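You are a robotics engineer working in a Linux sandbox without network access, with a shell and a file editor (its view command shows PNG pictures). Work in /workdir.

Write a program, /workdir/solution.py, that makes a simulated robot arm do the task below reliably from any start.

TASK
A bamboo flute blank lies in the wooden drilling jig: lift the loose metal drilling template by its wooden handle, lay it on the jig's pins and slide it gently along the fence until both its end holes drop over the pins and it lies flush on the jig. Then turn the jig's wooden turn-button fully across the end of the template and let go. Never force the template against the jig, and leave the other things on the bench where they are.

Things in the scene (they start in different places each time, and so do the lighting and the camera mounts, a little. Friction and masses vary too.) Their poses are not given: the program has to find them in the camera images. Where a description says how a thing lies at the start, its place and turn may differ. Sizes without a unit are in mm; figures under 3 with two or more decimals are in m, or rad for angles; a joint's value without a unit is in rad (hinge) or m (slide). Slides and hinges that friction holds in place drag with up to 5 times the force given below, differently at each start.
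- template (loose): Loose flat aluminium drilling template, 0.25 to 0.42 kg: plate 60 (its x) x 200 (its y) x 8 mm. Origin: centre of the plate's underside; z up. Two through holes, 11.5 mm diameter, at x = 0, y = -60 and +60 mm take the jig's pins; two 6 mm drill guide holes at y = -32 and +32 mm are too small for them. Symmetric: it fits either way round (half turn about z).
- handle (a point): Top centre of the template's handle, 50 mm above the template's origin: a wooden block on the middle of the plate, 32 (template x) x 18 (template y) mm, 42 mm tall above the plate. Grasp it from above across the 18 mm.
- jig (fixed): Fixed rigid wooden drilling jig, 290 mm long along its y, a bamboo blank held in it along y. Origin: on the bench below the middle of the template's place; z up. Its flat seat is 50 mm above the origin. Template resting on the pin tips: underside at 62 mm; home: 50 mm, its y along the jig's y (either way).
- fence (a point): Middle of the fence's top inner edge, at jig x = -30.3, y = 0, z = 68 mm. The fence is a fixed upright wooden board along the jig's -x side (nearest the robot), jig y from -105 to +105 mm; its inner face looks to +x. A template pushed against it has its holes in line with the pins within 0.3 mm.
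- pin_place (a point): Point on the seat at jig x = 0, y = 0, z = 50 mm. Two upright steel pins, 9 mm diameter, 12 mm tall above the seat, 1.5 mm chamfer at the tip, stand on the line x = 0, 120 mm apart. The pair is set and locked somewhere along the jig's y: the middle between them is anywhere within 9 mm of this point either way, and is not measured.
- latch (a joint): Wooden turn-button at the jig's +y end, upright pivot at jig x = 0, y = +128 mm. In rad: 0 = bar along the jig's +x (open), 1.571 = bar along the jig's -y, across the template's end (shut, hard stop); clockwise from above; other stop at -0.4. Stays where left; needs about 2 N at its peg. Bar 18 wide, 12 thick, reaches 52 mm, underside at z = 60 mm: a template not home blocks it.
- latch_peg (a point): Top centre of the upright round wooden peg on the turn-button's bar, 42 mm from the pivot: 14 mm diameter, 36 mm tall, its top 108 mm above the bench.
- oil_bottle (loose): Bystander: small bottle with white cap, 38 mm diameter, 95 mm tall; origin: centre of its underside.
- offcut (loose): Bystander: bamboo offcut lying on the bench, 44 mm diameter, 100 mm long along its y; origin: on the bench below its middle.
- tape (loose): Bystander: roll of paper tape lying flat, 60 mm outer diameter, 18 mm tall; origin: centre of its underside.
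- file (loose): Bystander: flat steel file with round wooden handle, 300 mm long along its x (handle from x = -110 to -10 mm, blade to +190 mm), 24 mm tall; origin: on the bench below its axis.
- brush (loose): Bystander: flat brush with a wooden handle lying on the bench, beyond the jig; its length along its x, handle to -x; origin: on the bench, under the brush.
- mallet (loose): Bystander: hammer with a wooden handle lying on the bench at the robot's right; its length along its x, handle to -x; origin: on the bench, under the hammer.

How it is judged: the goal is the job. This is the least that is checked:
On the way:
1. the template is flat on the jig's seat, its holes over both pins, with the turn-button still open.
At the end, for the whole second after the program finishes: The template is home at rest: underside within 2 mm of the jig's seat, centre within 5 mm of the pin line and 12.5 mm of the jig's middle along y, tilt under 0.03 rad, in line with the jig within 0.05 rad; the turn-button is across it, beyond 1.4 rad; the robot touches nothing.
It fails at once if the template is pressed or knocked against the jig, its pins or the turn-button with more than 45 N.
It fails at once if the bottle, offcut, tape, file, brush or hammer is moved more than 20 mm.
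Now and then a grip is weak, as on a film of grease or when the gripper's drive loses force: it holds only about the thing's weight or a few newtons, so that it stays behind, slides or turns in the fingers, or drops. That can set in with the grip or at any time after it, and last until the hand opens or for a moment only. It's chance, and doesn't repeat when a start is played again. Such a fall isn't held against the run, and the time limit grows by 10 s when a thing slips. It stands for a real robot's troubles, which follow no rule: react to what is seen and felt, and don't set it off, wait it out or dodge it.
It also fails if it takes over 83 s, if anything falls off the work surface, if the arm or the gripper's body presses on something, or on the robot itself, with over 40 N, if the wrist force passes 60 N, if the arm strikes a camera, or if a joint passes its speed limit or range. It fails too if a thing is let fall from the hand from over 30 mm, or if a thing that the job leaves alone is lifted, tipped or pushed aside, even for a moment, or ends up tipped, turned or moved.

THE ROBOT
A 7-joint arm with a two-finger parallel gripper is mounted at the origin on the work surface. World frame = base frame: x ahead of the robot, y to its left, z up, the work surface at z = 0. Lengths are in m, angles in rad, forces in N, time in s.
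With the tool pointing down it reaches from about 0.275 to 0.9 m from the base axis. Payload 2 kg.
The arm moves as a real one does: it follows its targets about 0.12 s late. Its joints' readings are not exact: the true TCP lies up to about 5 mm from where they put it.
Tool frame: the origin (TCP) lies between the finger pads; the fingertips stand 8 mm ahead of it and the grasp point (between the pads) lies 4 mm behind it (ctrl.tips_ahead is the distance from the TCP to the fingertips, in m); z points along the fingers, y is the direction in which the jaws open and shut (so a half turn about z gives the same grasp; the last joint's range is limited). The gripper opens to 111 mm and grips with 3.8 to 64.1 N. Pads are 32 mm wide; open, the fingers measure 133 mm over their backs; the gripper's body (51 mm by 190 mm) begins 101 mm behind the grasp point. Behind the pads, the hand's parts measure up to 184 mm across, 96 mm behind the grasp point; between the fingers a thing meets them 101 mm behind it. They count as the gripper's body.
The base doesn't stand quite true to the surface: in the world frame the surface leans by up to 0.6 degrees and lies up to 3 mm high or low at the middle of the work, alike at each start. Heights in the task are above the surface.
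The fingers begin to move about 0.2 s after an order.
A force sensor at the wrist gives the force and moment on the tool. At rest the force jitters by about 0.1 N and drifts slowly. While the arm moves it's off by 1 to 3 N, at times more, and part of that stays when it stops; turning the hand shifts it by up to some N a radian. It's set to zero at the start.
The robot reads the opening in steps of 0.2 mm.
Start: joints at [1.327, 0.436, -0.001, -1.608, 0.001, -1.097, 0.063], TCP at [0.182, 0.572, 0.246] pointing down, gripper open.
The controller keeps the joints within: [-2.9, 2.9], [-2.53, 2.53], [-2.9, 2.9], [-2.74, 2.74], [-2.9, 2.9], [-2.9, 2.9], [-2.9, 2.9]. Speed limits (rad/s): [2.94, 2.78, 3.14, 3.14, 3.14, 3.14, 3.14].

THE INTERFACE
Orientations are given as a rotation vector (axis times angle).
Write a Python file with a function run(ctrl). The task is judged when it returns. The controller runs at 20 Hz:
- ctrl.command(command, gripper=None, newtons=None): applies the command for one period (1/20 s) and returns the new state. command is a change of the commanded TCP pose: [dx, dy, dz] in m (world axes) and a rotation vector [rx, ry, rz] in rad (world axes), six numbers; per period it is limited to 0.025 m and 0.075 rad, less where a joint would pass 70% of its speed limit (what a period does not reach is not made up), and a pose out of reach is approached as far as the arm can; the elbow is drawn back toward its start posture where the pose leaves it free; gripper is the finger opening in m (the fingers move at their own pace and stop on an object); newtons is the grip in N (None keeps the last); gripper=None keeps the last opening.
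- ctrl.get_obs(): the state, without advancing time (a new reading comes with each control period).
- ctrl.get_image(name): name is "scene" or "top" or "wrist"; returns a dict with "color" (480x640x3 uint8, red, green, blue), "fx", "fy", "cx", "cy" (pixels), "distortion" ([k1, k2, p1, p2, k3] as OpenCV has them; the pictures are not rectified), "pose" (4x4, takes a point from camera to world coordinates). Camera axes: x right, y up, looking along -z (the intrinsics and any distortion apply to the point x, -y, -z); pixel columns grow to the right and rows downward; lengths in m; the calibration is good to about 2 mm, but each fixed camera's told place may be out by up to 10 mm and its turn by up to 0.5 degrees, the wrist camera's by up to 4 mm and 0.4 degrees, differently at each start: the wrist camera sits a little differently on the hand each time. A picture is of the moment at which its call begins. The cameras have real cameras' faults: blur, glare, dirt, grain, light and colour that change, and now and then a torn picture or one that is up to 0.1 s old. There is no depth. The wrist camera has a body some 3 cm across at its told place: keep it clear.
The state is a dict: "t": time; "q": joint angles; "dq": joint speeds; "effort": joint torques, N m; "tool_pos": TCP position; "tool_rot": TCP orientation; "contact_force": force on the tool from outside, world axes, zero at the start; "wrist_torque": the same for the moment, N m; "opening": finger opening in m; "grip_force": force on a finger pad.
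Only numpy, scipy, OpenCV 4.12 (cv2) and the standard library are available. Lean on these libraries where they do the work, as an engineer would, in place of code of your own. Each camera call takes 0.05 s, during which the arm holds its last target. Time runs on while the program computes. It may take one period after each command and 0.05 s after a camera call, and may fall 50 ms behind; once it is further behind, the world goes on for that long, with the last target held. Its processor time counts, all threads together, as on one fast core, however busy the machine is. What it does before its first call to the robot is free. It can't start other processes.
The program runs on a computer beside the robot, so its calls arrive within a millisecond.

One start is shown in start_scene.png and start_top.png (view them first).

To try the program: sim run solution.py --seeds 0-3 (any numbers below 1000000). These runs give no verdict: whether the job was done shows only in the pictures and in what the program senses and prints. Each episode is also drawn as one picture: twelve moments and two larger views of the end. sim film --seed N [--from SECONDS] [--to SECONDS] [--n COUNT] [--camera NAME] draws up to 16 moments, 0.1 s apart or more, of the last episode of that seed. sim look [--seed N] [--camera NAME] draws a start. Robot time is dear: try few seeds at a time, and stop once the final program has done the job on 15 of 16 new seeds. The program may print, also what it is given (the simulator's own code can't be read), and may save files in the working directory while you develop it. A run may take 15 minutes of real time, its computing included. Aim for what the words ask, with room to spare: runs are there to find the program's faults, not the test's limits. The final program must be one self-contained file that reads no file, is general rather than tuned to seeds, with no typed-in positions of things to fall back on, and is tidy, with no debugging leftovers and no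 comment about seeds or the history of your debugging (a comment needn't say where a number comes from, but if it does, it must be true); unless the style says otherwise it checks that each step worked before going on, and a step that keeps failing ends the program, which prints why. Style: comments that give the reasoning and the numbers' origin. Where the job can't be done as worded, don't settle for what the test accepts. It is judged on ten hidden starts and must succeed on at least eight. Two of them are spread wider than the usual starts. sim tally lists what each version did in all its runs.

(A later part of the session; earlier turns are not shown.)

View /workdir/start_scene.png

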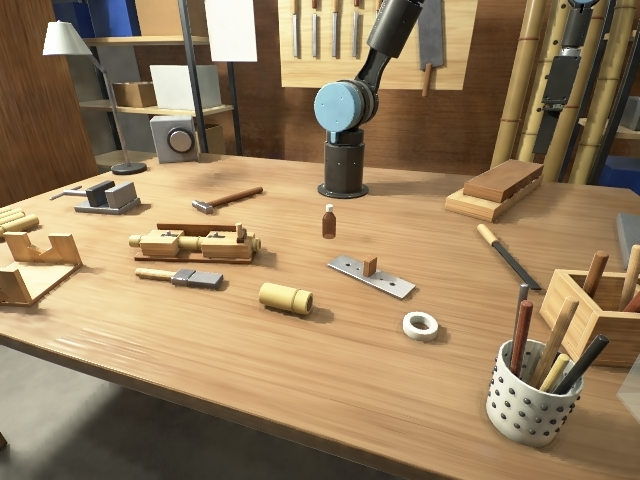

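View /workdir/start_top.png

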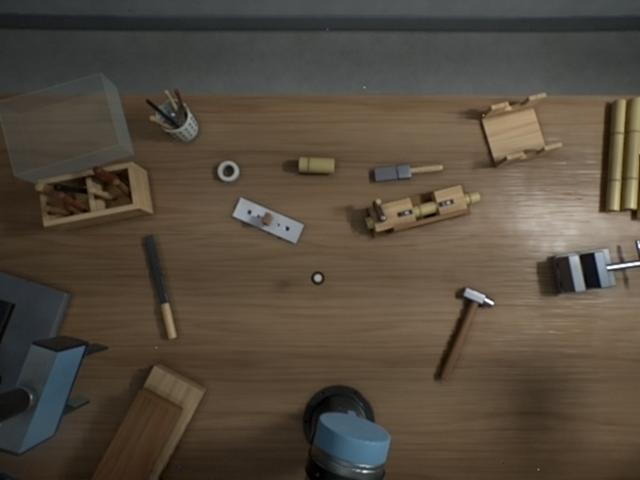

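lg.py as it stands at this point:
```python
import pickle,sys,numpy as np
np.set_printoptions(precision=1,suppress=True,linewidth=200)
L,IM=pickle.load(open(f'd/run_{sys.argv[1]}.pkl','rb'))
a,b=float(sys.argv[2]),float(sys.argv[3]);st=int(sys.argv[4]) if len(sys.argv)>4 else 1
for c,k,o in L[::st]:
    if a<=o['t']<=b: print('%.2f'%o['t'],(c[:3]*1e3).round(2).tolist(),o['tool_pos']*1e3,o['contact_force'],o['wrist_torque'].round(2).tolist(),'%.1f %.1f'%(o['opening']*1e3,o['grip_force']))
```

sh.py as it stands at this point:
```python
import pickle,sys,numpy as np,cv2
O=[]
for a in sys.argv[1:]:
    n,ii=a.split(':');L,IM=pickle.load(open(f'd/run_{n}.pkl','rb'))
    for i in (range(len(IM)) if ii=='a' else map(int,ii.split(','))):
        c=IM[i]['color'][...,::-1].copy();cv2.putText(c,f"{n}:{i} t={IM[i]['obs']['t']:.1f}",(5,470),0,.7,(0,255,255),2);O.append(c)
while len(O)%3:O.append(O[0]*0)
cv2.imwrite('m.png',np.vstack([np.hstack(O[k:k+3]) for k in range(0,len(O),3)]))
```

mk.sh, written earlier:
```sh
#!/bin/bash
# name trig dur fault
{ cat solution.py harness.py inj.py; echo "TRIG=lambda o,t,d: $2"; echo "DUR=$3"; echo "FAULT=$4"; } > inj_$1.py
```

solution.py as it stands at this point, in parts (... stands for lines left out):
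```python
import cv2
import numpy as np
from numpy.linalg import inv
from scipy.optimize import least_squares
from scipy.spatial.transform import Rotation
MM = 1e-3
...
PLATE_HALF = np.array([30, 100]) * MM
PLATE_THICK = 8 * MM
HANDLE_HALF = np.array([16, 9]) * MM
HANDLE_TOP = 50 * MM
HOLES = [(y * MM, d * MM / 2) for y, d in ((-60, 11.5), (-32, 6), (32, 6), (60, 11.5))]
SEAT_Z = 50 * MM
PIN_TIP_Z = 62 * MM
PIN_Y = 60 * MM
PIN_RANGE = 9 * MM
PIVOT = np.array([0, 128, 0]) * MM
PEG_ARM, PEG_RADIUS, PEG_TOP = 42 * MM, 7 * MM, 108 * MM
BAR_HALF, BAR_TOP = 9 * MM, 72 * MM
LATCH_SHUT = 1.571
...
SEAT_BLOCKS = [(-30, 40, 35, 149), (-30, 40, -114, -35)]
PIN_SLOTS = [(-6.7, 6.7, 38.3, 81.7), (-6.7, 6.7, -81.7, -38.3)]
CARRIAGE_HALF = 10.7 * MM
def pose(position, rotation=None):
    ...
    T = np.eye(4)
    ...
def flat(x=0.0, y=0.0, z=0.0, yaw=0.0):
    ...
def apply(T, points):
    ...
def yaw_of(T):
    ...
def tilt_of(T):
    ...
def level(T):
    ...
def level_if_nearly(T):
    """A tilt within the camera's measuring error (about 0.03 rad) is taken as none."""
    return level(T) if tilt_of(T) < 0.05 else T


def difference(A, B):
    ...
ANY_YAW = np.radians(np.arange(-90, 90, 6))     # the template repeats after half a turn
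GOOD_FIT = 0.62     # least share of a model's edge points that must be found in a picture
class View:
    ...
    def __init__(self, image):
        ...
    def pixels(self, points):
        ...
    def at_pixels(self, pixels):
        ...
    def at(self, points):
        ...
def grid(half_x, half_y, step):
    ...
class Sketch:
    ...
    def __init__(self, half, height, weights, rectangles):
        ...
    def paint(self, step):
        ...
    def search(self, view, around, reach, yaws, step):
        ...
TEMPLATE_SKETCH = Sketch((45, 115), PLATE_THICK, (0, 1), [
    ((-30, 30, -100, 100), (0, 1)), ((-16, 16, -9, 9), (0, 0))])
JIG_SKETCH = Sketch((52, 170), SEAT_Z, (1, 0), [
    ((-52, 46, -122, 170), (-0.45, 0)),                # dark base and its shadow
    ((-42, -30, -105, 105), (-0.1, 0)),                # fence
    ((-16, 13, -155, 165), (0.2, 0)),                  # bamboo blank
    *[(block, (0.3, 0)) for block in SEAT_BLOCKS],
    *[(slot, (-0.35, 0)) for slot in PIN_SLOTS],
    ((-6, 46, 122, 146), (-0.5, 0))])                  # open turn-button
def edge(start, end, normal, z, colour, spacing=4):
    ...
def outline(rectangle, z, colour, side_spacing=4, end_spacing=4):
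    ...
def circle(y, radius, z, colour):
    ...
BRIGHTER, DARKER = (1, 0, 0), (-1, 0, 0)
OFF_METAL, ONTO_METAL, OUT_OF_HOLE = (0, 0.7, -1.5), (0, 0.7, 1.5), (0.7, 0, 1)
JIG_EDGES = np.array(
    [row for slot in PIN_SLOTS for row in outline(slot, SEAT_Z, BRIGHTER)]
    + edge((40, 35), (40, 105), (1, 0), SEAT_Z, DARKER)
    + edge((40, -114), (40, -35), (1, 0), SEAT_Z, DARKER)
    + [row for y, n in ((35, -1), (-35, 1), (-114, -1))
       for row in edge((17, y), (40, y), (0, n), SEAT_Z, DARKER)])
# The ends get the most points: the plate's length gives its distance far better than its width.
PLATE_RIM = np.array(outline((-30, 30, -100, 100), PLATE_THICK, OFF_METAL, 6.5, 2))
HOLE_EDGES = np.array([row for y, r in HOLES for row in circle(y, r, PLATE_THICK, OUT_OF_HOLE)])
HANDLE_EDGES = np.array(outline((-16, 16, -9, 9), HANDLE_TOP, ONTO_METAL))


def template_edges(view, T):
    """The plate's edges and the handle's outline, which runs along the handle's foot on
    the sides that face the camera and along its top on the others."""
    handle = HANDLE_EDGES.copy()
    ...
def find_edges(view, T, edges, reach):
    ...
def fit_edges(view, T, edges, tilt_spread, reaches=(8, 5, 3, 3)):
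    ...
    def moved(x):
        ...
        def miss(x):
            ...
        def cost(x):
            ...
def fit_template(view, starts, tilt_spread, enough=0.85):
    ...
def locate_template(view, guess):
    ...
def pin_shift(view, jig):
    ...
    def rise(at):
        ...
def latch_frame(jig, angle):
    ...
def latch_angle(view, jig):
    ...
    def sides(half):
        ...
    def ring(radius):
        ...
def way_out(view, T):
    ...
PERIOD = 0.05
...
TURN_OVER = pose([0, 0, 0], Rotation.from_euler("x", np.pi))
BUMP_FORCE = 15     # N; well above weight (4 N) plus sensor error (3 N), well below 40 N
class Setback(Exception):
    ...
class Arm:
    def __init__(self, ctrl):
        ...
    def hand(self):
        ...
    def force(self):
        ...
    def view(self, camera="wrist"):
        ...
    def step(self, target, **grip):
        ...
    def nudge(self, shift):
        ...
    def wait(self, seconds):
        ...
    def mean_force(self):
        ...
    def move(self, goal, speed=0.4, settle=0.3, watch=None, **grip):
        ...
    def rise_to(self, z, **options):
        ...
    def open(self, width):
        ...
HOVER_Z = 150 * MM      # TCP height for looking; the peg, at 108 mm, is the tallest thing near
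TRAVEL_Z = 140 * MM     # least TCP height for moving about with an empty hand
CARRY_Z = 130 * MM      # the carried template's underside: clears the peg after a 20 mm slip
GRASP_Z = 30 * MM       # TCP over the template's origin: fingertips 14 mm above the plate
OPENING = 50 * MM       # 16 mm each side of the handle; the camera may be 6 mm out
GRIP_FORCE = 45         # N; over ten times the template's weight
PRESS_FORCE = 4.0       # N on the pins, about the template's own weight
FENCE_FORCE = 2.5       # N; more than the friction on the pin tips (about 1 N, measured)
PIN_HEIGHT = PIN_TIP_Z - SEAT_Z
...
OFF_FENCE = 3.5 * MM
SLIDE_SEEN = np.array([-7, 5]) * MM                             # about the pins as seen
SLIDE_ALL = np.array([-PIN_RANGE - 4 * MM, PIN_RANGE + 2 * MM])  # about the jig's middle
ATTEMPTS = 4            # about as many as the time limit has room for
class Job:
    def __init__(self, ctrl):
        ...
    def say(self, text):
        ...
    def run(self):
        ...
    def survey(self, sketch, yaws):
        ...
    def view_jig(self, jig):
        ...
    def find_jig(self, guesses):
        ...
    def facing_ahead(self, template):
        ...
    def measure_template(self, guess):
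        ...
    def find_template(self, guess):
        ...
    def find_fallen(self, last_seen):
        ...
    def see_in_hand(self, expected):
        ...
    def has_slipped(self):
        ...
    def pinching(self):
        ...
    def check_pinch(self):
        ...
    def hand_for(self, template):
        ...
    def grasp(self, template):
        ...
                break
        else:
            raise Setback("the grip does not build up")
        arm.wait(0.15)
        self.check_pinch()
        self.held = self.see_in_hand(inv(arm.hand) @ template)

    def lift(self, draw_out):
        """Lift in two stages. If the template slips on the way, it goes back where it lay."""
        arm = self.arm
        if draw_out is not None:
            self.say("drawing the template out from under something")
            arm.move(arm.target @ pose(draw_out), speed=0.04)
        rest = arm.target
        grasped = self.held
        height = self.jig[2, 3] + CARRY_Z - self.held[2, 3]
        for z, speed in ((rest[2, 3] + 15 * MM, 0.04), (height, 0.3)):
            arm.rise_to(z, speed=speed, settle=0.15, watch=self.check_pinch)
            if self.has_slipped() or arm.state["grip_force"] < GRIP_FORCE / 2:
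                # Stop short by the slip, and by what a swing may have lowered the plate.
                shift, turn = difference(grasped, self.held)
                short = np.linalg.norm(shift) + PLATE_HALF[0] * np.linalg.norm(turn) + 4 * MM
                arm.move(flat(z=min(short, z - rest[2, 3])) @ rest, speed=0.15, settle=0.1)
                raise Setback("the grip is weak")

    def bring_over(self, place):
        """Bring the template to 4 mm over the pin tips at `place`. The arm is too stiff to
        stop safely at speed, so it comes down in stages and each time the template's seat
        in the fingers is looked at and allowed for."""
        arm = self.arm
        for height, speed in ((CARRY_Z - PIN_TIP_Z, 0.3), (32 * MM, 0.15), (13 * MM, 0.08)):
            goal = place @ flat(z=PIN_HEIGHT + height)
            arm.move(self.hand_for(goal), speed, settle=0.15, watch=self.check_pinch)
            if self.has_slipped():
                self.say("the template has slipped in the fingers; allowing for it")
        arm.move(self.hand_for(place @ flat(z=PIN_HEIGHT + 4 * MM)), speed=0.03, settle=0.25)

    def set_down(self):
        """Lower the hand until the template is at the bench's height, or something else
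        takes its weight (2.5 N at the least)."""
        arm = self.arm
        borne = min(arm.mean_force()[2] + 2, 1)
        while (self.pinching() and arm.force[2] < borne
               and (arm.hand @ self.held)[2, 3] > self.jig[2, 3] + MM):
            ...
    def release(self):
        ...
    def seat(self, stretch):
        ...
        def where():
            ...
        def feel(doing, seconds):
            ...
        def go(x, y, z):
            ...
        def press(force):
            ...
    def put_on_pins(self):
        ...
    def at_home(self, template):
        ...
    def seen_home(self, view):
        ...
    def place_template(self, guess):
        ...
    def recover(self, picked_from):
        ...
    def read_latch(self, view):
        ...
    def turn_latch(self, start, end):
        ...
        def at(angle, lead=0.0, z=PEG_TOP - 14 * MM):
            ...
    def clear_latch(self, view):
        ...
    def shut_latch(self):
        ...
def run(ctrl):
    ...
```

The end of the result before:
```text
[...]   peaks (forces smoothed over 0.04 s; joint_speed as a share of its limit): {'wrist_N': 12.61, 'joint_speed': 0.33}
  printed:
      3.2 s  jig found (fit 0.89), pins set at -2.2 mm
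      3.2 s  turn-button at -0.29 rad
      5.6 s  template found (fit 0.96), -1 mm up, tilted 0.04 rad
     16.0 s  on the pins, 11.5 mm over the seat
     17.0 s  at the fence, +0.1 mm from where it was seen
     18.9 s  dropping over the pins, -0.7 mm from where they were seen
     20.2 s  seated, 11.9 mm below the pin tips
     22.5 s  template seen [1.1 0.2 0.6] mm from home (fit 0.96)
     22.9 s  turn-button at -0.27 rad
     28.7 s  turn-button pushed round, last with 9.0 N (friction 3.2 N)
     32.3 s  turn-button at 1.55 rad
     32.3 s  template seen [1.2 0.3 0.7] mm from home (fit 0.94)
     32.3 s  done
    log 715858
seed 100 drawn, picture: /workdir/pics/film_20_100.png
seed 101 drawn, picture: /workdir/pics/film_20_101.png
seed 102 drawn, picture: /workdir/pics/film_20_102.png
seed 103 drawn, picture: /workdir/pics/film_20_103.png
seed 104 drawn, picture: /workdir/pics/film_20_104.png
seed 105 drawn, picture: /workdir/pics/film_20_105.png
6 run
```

```bash
cd /workdir; python3 lg.py 723131 7.5 11 2; python3 sh.py 723131:3,4,5,6,7,8; cat > t6.py <<'E'
import solution as S
from solution import *
import pickle,glob
np.set_printoptions(precision=3,suppress=True,linewidth=200)
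D=[]
for f in sorted(glob.glob('d/run_*.pkl')):
    L,IM=pickle.load(open(f,'rb'))
    g=TEMPLATE_SKETCH.search(View(IM[1]),flat(.55,0),.45,ANY_YAW,.004)[0][1]
    hand=lambda im:pose(im['obs']['tool_pos'],Rotation.from_rotvec(im['obs']['tool_rot']))@TURN_OVER
    if g[:3,0]@hand(IM[3])[:3,0]<0:g=g@flat(yaw=np.pi)
    D.append((View(IM[3]),g,View(IM[4]),hand(IM[4])))
for top,hx in ((.05,16),(.048,16),(.05,15.3),(.046,16)):
    S.HANDLE_EDGES=np.array(outline((-hx,hx,-9,9),top,ONTO_METAL));A=[]
    for v,g,v2,h in D:
        T,q=locate_template(v,g);U,q2=fit_template(v2,[h@flat(z=-.03)],.1);U=inv(h)@U
        A.append([*Rotation.from_matrix(T[:3,:3]).as_euler('xyz')[:2],q,*Rotation.from_matrix(U[:3,:3]).as_euler('xyz'),*U[:3,3]*1e3,q2])
    print(top,hx);print(np.mean(A,0));print(np.std(A,0));print(np.min(A,0))
for v,g,v2,h in D:
    T,q=locate_template(v,g)
    rim, inset = PLATE_RIM[:, :3], 3 * MM * PLATE_RIM[:, 3:6]
    i,o=v.at(apply(T, [rim - inset, rim + inset]));c=np.median(i[:,1]-o[:,1])
    print(way_out(v,T),'%.2f'%c,(i[:,0]<np.median(i[:,0])-.45).sum(),(i[:,1]-o[:,1]<.3*c).sum(),(o[:,1]>np.median(o[:,1])+.5*c).sum())
E
python3 t6.py
```

View /workdir/m.png

```text
7.53 [0.0, 0.0, 0.0] [444.4 164.1  29.3] [-0.  -0.1 -0. ] [-0.0, -0.01, -0.0] 49.9 0.0
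7.62 [0.0, 0.0, 0.0] [444.4 164.1  28.8] [ 0.1 -0.3  0.1] [-0.0, -0.0, 0.0] 49.9 0.0
7.72 [0.0, 0.0, 0.0] [444.3 164.   28.8] [ 0.   0.  -0.1] [-0.0, 0.01, -0.0] 49.9 0.0
7.83 [0.0, 0.0, 0.0] [444.1 164.   28.9] [-0.1  0.  -0.1] [-0.01, 0.02, -0.01] 43.8 0.0
7.92 [0.0, 0.0, 0.0] [444.2 164.1  29.1] [-1.7  0.1 -0.6] [0.0, 0.17, -0.03] 18.5 0.1
8.03 [0.0, 0.0, 0.0] [444.7 164.2  29.2] [-0.  -0.6 -3.1] [-0.07, -0.02, -0.02] 17.9 45.0
8.12 [0.0, 0.0, 0.0] [444.8 164.3  29.1] [-0.3 -0.3 -1.7] [-0.11, -0.04, -0.02] 17.9 45.0
8.28 [0.0, 0.0, 0.82] [445.  164.3  29.1] [ 0.2 -0.1 -1.7] [-0.11, -0.15, -0.02] 17.9 15.5
8.38 [0.0, 0.0, 1.55] [444.7 164.1  29.4] [ 0.3 -0.6 -1.7] [-0.06, -0.21, 0.0] 17.9 15.4
8.47 [0.0, 0.0, 1.86] [444.2 163.9  31.4] [ 0.4 -0.5 -1.6] [-0.1, -0.22, -0.01] 17.9 15.4
8.57 [0.0, 0.0, 1.75] [444.2 163.9  35.3] [-0.8 -0.3 -1.9] [-0.04, -0.04, -0.01] 17.9 15.4
8.68 [0.0, 0.0, 1.23] [444.5 164.2  39.7] [-0.3  0.2 -2. ] [-0.02, -0.01, 0.01] 17.9 15.4
8.78 [0.0, 0.0, 0.3] [444.9 164.4  43. ] [-0.2  0.3 -1.4] [-0.0, 0.04, -0.01] 17.9 15.4
8.88 [0.0, 0.0, 0.0] [445.  164.4  44.3] [ 0.   0.2 -1.6] [0.01, 0.04, -0.0] 17.9 15.4
9.03 [0.0, 0.0, 0.0] [445.  164.4  44.5] [ 0.   0.2 -1.7] [0.04, 0.02, 0.01] 17.9 15.4
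9.12 [0.0, 0.0, 0.0] [445.  164.4  44.5] [-0.3  0.2  0. ] [0.07, 0.08, -0.01] 17.9 15.4
9.22 [0.0, 0.0, 0.0] [445.  164.4  44.5] [-0.4  0.4  1.6] [0.1, 0.16, 0.0] 17.9 15.4
9.32 [0.0, 0.0, 0.0] [444.9 164.3  44.3] [-0.4  0.3  1.3] [0.06, 0.09, 0.01] 17.9 15.4
9.43 [0.0, 0.0, 0.0] [444.9 164.3  44.2] [ 0.3  0.3 -2. ] [0.03, -0.08, 0.01] 17.9 15.4
9.53 [0.0, 0.0, 0.0] [444.7 164.1  44.4] [ 0.3  0.1 -2.3] [0.01, -0.08, 0.01] 17.9 15.4
9.62 [0.0, 0.0, 0.0] [444.6 164.1  44.5] [-0.1 -0.  -0.6] [0.0, 0.02, 0.0] 24.3 0.0
9.72 [0.0, 0.0, 0.0] [444.6 164.1  44.6] [-0.   0.1 -0.4] [-0.0, 0.0, 0.0] 45.0 0.0
9.82 [0.0, 0.0, 1.05] [444.6 164.1  44.6] [-0.   0.3 -0.1] [0.01, 0.01, -0.0] 49.4 0.0
9.93 [0.0, 0.0, 4.29] [444.1 163.9  45.4] [ 0.2  0.2 -0.8] [0.0, 0.02, -0.0] 49.9 0.0
10.03 [0.0, 0.0, 5.92] [443.4 163.6  50.9] [-0.   0.4 -1.3] [-0.01, 0.01, 0.0] 49.9 0.0
10.12 [0.0, 0.0, 5.92] [443.9 164.   62.4] [ 0.5  0.2 -0.3] [-0.01, 0.0, -0.01] 49.9 0.0
10.22 [0.0, 0.0, 4.29] [445.1 164.6  76. ] [ 0.2 -0.   0.3] [-0.0, 0.01, 0.01] 49.9 0.0
10.32 [0.0, 0.0, 1.05] [445.8 165.   86.8] [ 0.  -0.3  0.7] [-0.01, 0.01, -0.0] 49.9 0.0
10.43 [0.0, 0.0, 2.75] [445.9 165.   91.5] [ 0.  -0.2 -0.1] [-0.01, 0.0, -0.01] 49.9 0.0
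10.53 [0.0, 0.0, 5.21] [444.3 164.2  93.4] [ 0.   0.1 -1. ] [-0.01, 0.03, 0.0] 49.9 0.0
10.62 [0.0, 0.0, 6.26] [443.3 163.5 100.3] [-0.6 -0.1 -1. ] [-0.03, 0.02, 0.0] 49.9 0.0
10.72 [0.0, 0.0, 5.91] [444.2 163.8 113. ] [-0.2 -0.  -0.9] [-0.01, 0.01, 0.01] 49.9 0.0
10.82 [0.0, 0.0, 4.16] [445.2 164.4 126.8] [-0.5 -0.2 -0.3] [-0.01, 0.0, -0.01] 49.9 0.0
10.93 [0.0, 0.0, 0.99] [445.7 164.8 137.3] [-0.2 -0.3  0.3] [-0.01, 0.01, -0.0] 49.9 0.0
0.05 16
[ -0.003   0.023   0.949  -0.001   0.019   0.002   0.148   0.135 -32.257   0.901]
[0.005 0.008 0.04  0.004 0.009 0.003 0.503 1.543 0.517 0.035]
[ -0.014   0.013   0.815  -0.01    0.004  -0.003  -0.654  -2.97  -33.268   0.782]
0.048 16
[ -0.003   0.019   0.949  -0.001   0.019   0.002   0.151   0.139 -32.256   0.911]
[0.005 0.008 0.04  0.004 0.01  0.003 0.491 1.549 0.528 0.037]
[ -0.014   0.007   0.815  -0.009   0.002  -0.003  -0.603  -2.966 -33.27    0.778]
0.05 15.3
[ -0.003   0.011   0.953  -0.001   0.02    0.002   0.145   0.139 -32.259   0.916]
[0.005 0.008 0.039 0.004 0.009 0.003 0.497 1.547 0.527 0.033]
[ -0.014   0.      0.824  -0.01    0.006  -0.003  -0.644  -2.971 -33.296   0.806]
0.046 16
[ -0.003   0.013   0.953  -0.002   0.014   0.002   0.177   0.159 -32.225   0.92 ]
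[0.004 0.008 0.039 0.004 0.009 0.003 0.494 1.554 0.507 0.036]
[ -0.013   0.      0.815  -0.01   -0.006  -0.002  -0.57   -2.978 -33.222   0.806]
None 0.43 0 0 0
None 0.23 0 0 0
None 0.39 0 0 0
None 0.33 0 0 0
None 0.42 0 3 5
None 0.25 0 0 0
None 0.46 0 0 0
None 0.45 2 3 12
None 0.45 0 0 10
[ 0.    -0.028  0.   ] 0.34 34 34 35
None 0.44 0 0 0
None 0.31 0 0 0
None 0.42 0 0 0
None 0.41 0 0 0
None 0.43 3 0 0
None 0.48 0 0 0
None 0.43 0 0 0
```

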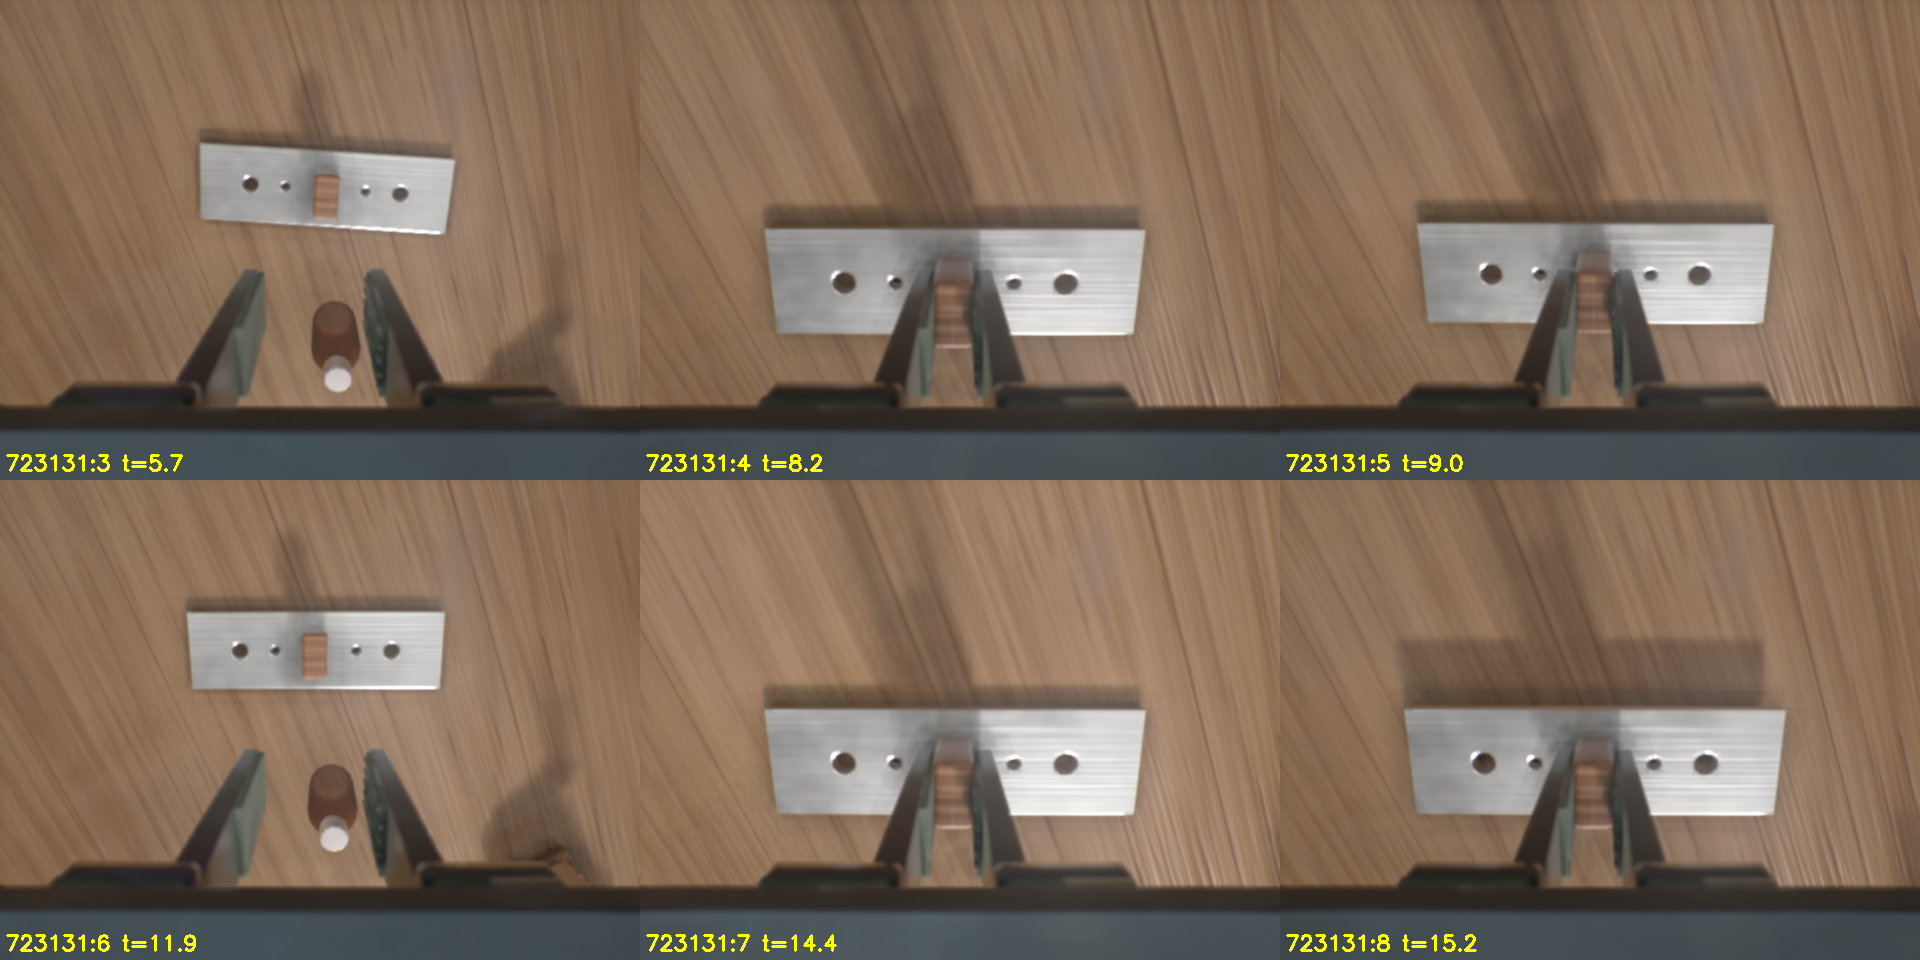

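```bash
cd /workdir; python3 - <<'E'
s=open('vis.py').read()
s=s.replace("HANDLE_EDGES = np.array(outline((-16, 16, -9, 9), HANDLE_TOP, ONTO_METAL))",
"""# The handle's edges are rounded: from above it looks about 0.6 mm shorter at each end.
HANDLE_EDGES = np.array(outline((-15.4, 15.4, -9, 9), HANDLE_TOP, ONTO_METAL))""")
s=s.replace('''(about 0.03 rad) is taken as none."""
    return level(T) if tilt_of(T) < 0.05''','''(up to 0.04 rad) is taken as none."""
    return level(T) if tilt_of(T) < 0.06''')
open('vis.py','w').write(s)
s=open('ctl.py').read()
a=s.index('    def lift(');b=s.index('    def bring_over')
s=s[:a]+'''    def lift(self, draw_out):
        """Lift in two stages. If the grip fails on the way, the hand goes back down."""
        arm = self.arm
        if draw_out is not None:
            self.say("drawing the template out from under something")
            arm.move(arm.target @ pose(draw_out), speed=0.04)
        rest, grasped = arm.target, self.held

        def check_grip():
            """A sound grip reads within 0.5 N of what was ordered."""
            self.check_pinch()
            if arm.state["grip_force"] < GRIP_FORCE - 1.5:
                raise Setback("the grip has weakened")

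        try:
            for z, speed in ((rest[2, 3] + 15 * MM, 0.04),
                             (self.jig[2, 3] + CARRY_Z - self.held[2, 3], 0.3)):
                arm.rise_to(z, speed=speed, settle=0.15, watch=check_grip)
                if self.has_slipped():
                    raise Setback("the template slips in the fingers")
        except Setback:
            arm.wait(0.2)
            if self.pinching():
                # Stop short by the slip, and by what a swing may have lowered the plate.
                self.has_slipped()
                shift, turn = difference(grasped, self.held)
                short = np.linalg.norm(shift) + PLATE_HALF[0] * np.linalg.norm(turn) + 6 * MM
                if arm.target[2, 3] > rest[2, 3] + short:
                    arm.move(flat(z=short) @ rest, speed=0.15, settle=0.1, watch=self.check_pinch)
            raise

'''+s[b:]
open('ctl.py','w').write(s)
E
cat vis.py ctl.py > solution.py
./mk.sh c "t>4.0" 3 "dict(gripper=.021)"
./mk.sh f "d>.1 and o['tool_pos'][2]<.105" 3 "dict(gripper=.021)"
./mk.sh g "t>1.55" 999 "dict(newtons=3.8)"
{ cat solution.py harness.py; cat <<'E'
_ps=pin_shift
pin_shift=lambda v,j:(lambda s:-np.sign(s)*.007)(_ps(v,j))
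_cl=Job.clear_latch
def cl(self,view):
    if not hasattr(self,'x'):
        self.x=1;self.turn_latch(self.read_latch(view),.7);view=self.view_jig(self.jig)
    _cl(self,view)
Job.clear_latch=cl
E
} > inj_d.py
sim run inj_c.py --seeds 6-7; sim run inj_f.py --seeds 8;sim run inj_g.py --seeds 15; sim run inj_d.py --seeds 100
```

```text
seed 6: ran (53.49 s, 0.84 s of it while the program computed)
  peaks (forces smoothed over 0.04 s; joint_speed as a share of its limit): {'wrist_N': 8.49, 'joint_speed': 0.33}
  printed:
      3.5 s  jig found (fit 0.93), pins set at +8.8 mm
      3.5 s  turn-button at -0.06 rad
      5.2 s  template found (fit 1.00), 2 mm up, tilted 0.00 rad
    INJECT 11.6833 [ 0.55691675 -0.15837661  0.16285135]
     12.1 s  the handle is not between the fingers; letting go and looking again
     23.8 s  template found (fit 1.00), 3 mm up, tilted 0.01 rad
     25.3 s  turn-button at -0.06 rad
     26.8 s  template found (fit 0.98), 3 mm up, tilted 0.02 rad
     36.3 s  on the pins, 11.0 mm over the seat
     37.2 s  at the fence, +0.1 mm from where it was seen
     39.1 s  dropping over the pins, -0.9 mm from where they were seen
     40.5 s  seated, 11.8 mm below the pin tips
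     42.8 s  template seen [ 0.1  0.  -0.5] mm from home (fit 0.98)
     43.2 s  turn-button at -0.06 rad
     48.6 s  turn-button pushed round, last with 7.4 N (friction 2.2 N)
     52.1 s  turn-button at 1.54 rad
     52.1 s  template seen [ 0.2  0.1 -0.6] mm from home (fit 0.93)
     52.1 s  done
    log 335918
seed 7: ran (51.03 s, 0.53 s of it while the program computed)
  peaks (forces smoothed over 0.04 s; joint_speed as a share of its limit): {'wrist_N': 14.44, 'joint_speed': 0.32}
  printed:
      3.4 s  jig found (fit 0.99), pins set at -3.7 mm
      3.4 s  turn-button at 0.08 rad
      4.9 s  template found (fit 0.94), 0 mm up, tilted 0.02 rad
    INJECT 11.2917 [ 0.65674248 -0.09057976  0.15914896]
     11.7 s  the handle is not between the fingers; letting go and looking again
     15.4 s  template found (fit 0.94), 7 mm up, tilted 0.20 rad
     16.6 s  turn-button at 0.26 rad
     17.8 s  template found (fit 0.94), 7 mm up, tilted 0.20 rad
     20.6 s  the grip has weakened; letting go and looking again
     23.9 s  template found (fit 0.94), 7 mm up, tilted 0.20 rad
     33.6 s  on the pins, 11.6 mm over the seat
     34.4 s  at the fence, +0.2 mm from where it was seen
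     36.8 s  dropping over the pins, -0.5 mm from where they were seen
     38.2 s  seated, 12.0 mm below the pin tips
     40.6 s  template seen [1.  0.3 0.5] mm from home (fit 0.98)
     41.0 s  turn-button at 0.26 rad
     46.1 s  turn-button pushed round, last with 10.5 N (friction 4.8 N)
     49.7 s  turn-button at 1.54 rad
     49.7 s  template seen [1.1 0.4 0.5] mm from home (fit 0.95)
     49.7 s  done
    log 918855
seed 6 drawn, picture: /workdir/pics/film_22_6.png
seed 7 drawn, picture: /workdir/pics/film_22_7.png
2 run
seed 8: ran (37.88 s, 0.42 s of it while the program computed)
  peaks (forces smoothed over 0.04 s; joint_speed as a share of its limit): {'wrist_N': 15.89, 'joint_speed': 0.33}
  printed:
      3.8 s  jig found (fit 0.91), pins set at +6.5 mm
      3.8 s  turn-button at -0.17 rad
      5.6 s  template found (fit 0.95), 0 mm up, tilted 0.01 rad
    INJECT 13.8083 [ 0.66854848 -0.19892779  0.10499522]
     14.9 s  on the pins, 9.7 mm over the seat
     17.8 s  at the fence, +2.0 mm from where it was seen
     23.8 s  nothing came of sliding the template along the fence; letting go and looking again
     26.0 s  template found (fit 0.91), 50 mm up, tilted 0.01 rad
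     26.9 s  turn-button at -0.17 rad
     32.8 s  turn-button pushed round, last with 14.5 N (friction 9.0 N)
     36.5 s  turn-button at 1.55 rad
     36.5 s  template seen [0.8 1.7 1.1] mm from home (fit 0.81)
     36.5 s  done
    log 697904
seed 8 drawn, picture: /workdir/pics/film_23_8.png
1 run
seed 15: ran (41.99 s, 0.34 s of it while the program computed)
  peaks (forces smoothed over 0.04 s; joint_speed as a share of its limit): {'wrist_N': 11.87, 'joint_speed': 0.33}
  printed:
      3.5 s  jig found (fit 0.84), pins set at +1.5 mm
      3.5 s  turn-button at -0.27 rad
      5.3 s  template found (fit 0.98), 2 mm up, tilted 0.01 rad
    INJECT 9.2333 [0.45406394 0.17327406 0.11877467]
     10.7 s  the grip has weakened; letting go and looking again
     14.3 s  template found (fit 0.97), 2 mm up, tilted 0.01 rad
     24.3 s  on the pins, 12.8 mm over the seat
     25.1 s  at the fence, +0.8 mm from where it was seen
     27.1 s  dropping over the pins, -1.1 mm from where they were seen
     28.5 s  seated, 12.2 mm below the pin tips
     30.9 s  template seen [1.4 0.1 0.6] mm from home (fit 0.94)
     31.3 s  turn-button at -0.27 rad
     37.0 s  turn-button pushed round, last with 9.2 N (friction 3.8 N)
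     40.6 s  turn-button at 1.55 rad
     40.6 s  template seen [1.3 0.2 0.8] mm from home (fit 0.90)
     40.6 s  done
    log 688460
seed 15 drawn, picture: /workdir/pics/film_24_15.png
1 run
seed 100: ran (54.52 s, 0.32 s of it while the program computed)
  peaks (forces smoothed over 0.04 s; joint_speed as a share of its limit): {'wrist_N': 11.47, 'joint_speed': 0.43}
  printed:
      3.0 s  jig found (fit 0.94), pins set at -7.0 mm
      3.0 s  turn-button at -0.06 rad
      6.7 s  turn-button pushed round, last with 4.0 N (friction 3.6 N)
      9.1 s  turn-button at 0.67 rad
     12.9 s  turn-button pushed round, last with 5.0 N (friction 4.3 N)
     15.2 s  turn-button at -0.05 rad
     16.7 s  template found (fit 0.94), -0 mm up, tilted 0.01 rad
     26.9 s  on the pins, 10.3 mm over the seat
     27.8 s  at the fence, -0.0 mm from where it was seen
     30.5 s  the holes did not drop; trying the pins' whole range
     33.9 s  on the pins, 10.3 mm over the seat
     34.8 s  at the fence, -0.0 mm from where it was seen
     39.9 s  dropping over the pins, +15.2 mm from where they were seen
     41.2 s  seated, 12.2 mm below the pin tips
     43.5 s  template seen [ 0.5 -0.3 -1.1] mm from home (fit 0.91)
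     43.9 s  turn-button at -0.05 rad
     49.5 s  turn-button pushed round, last with 8.4 N (friction 3.2 N)
     53.1 s  turn-button at 1.56 rad
     53.1 s  template seen [ 0.5 -0.3 -1.5] mm from home (fit 0.85)
     53.1 s  done
    log 629301
seed 100 drawn, picture: /workdir/pics/film_25_100.png
1 run
```

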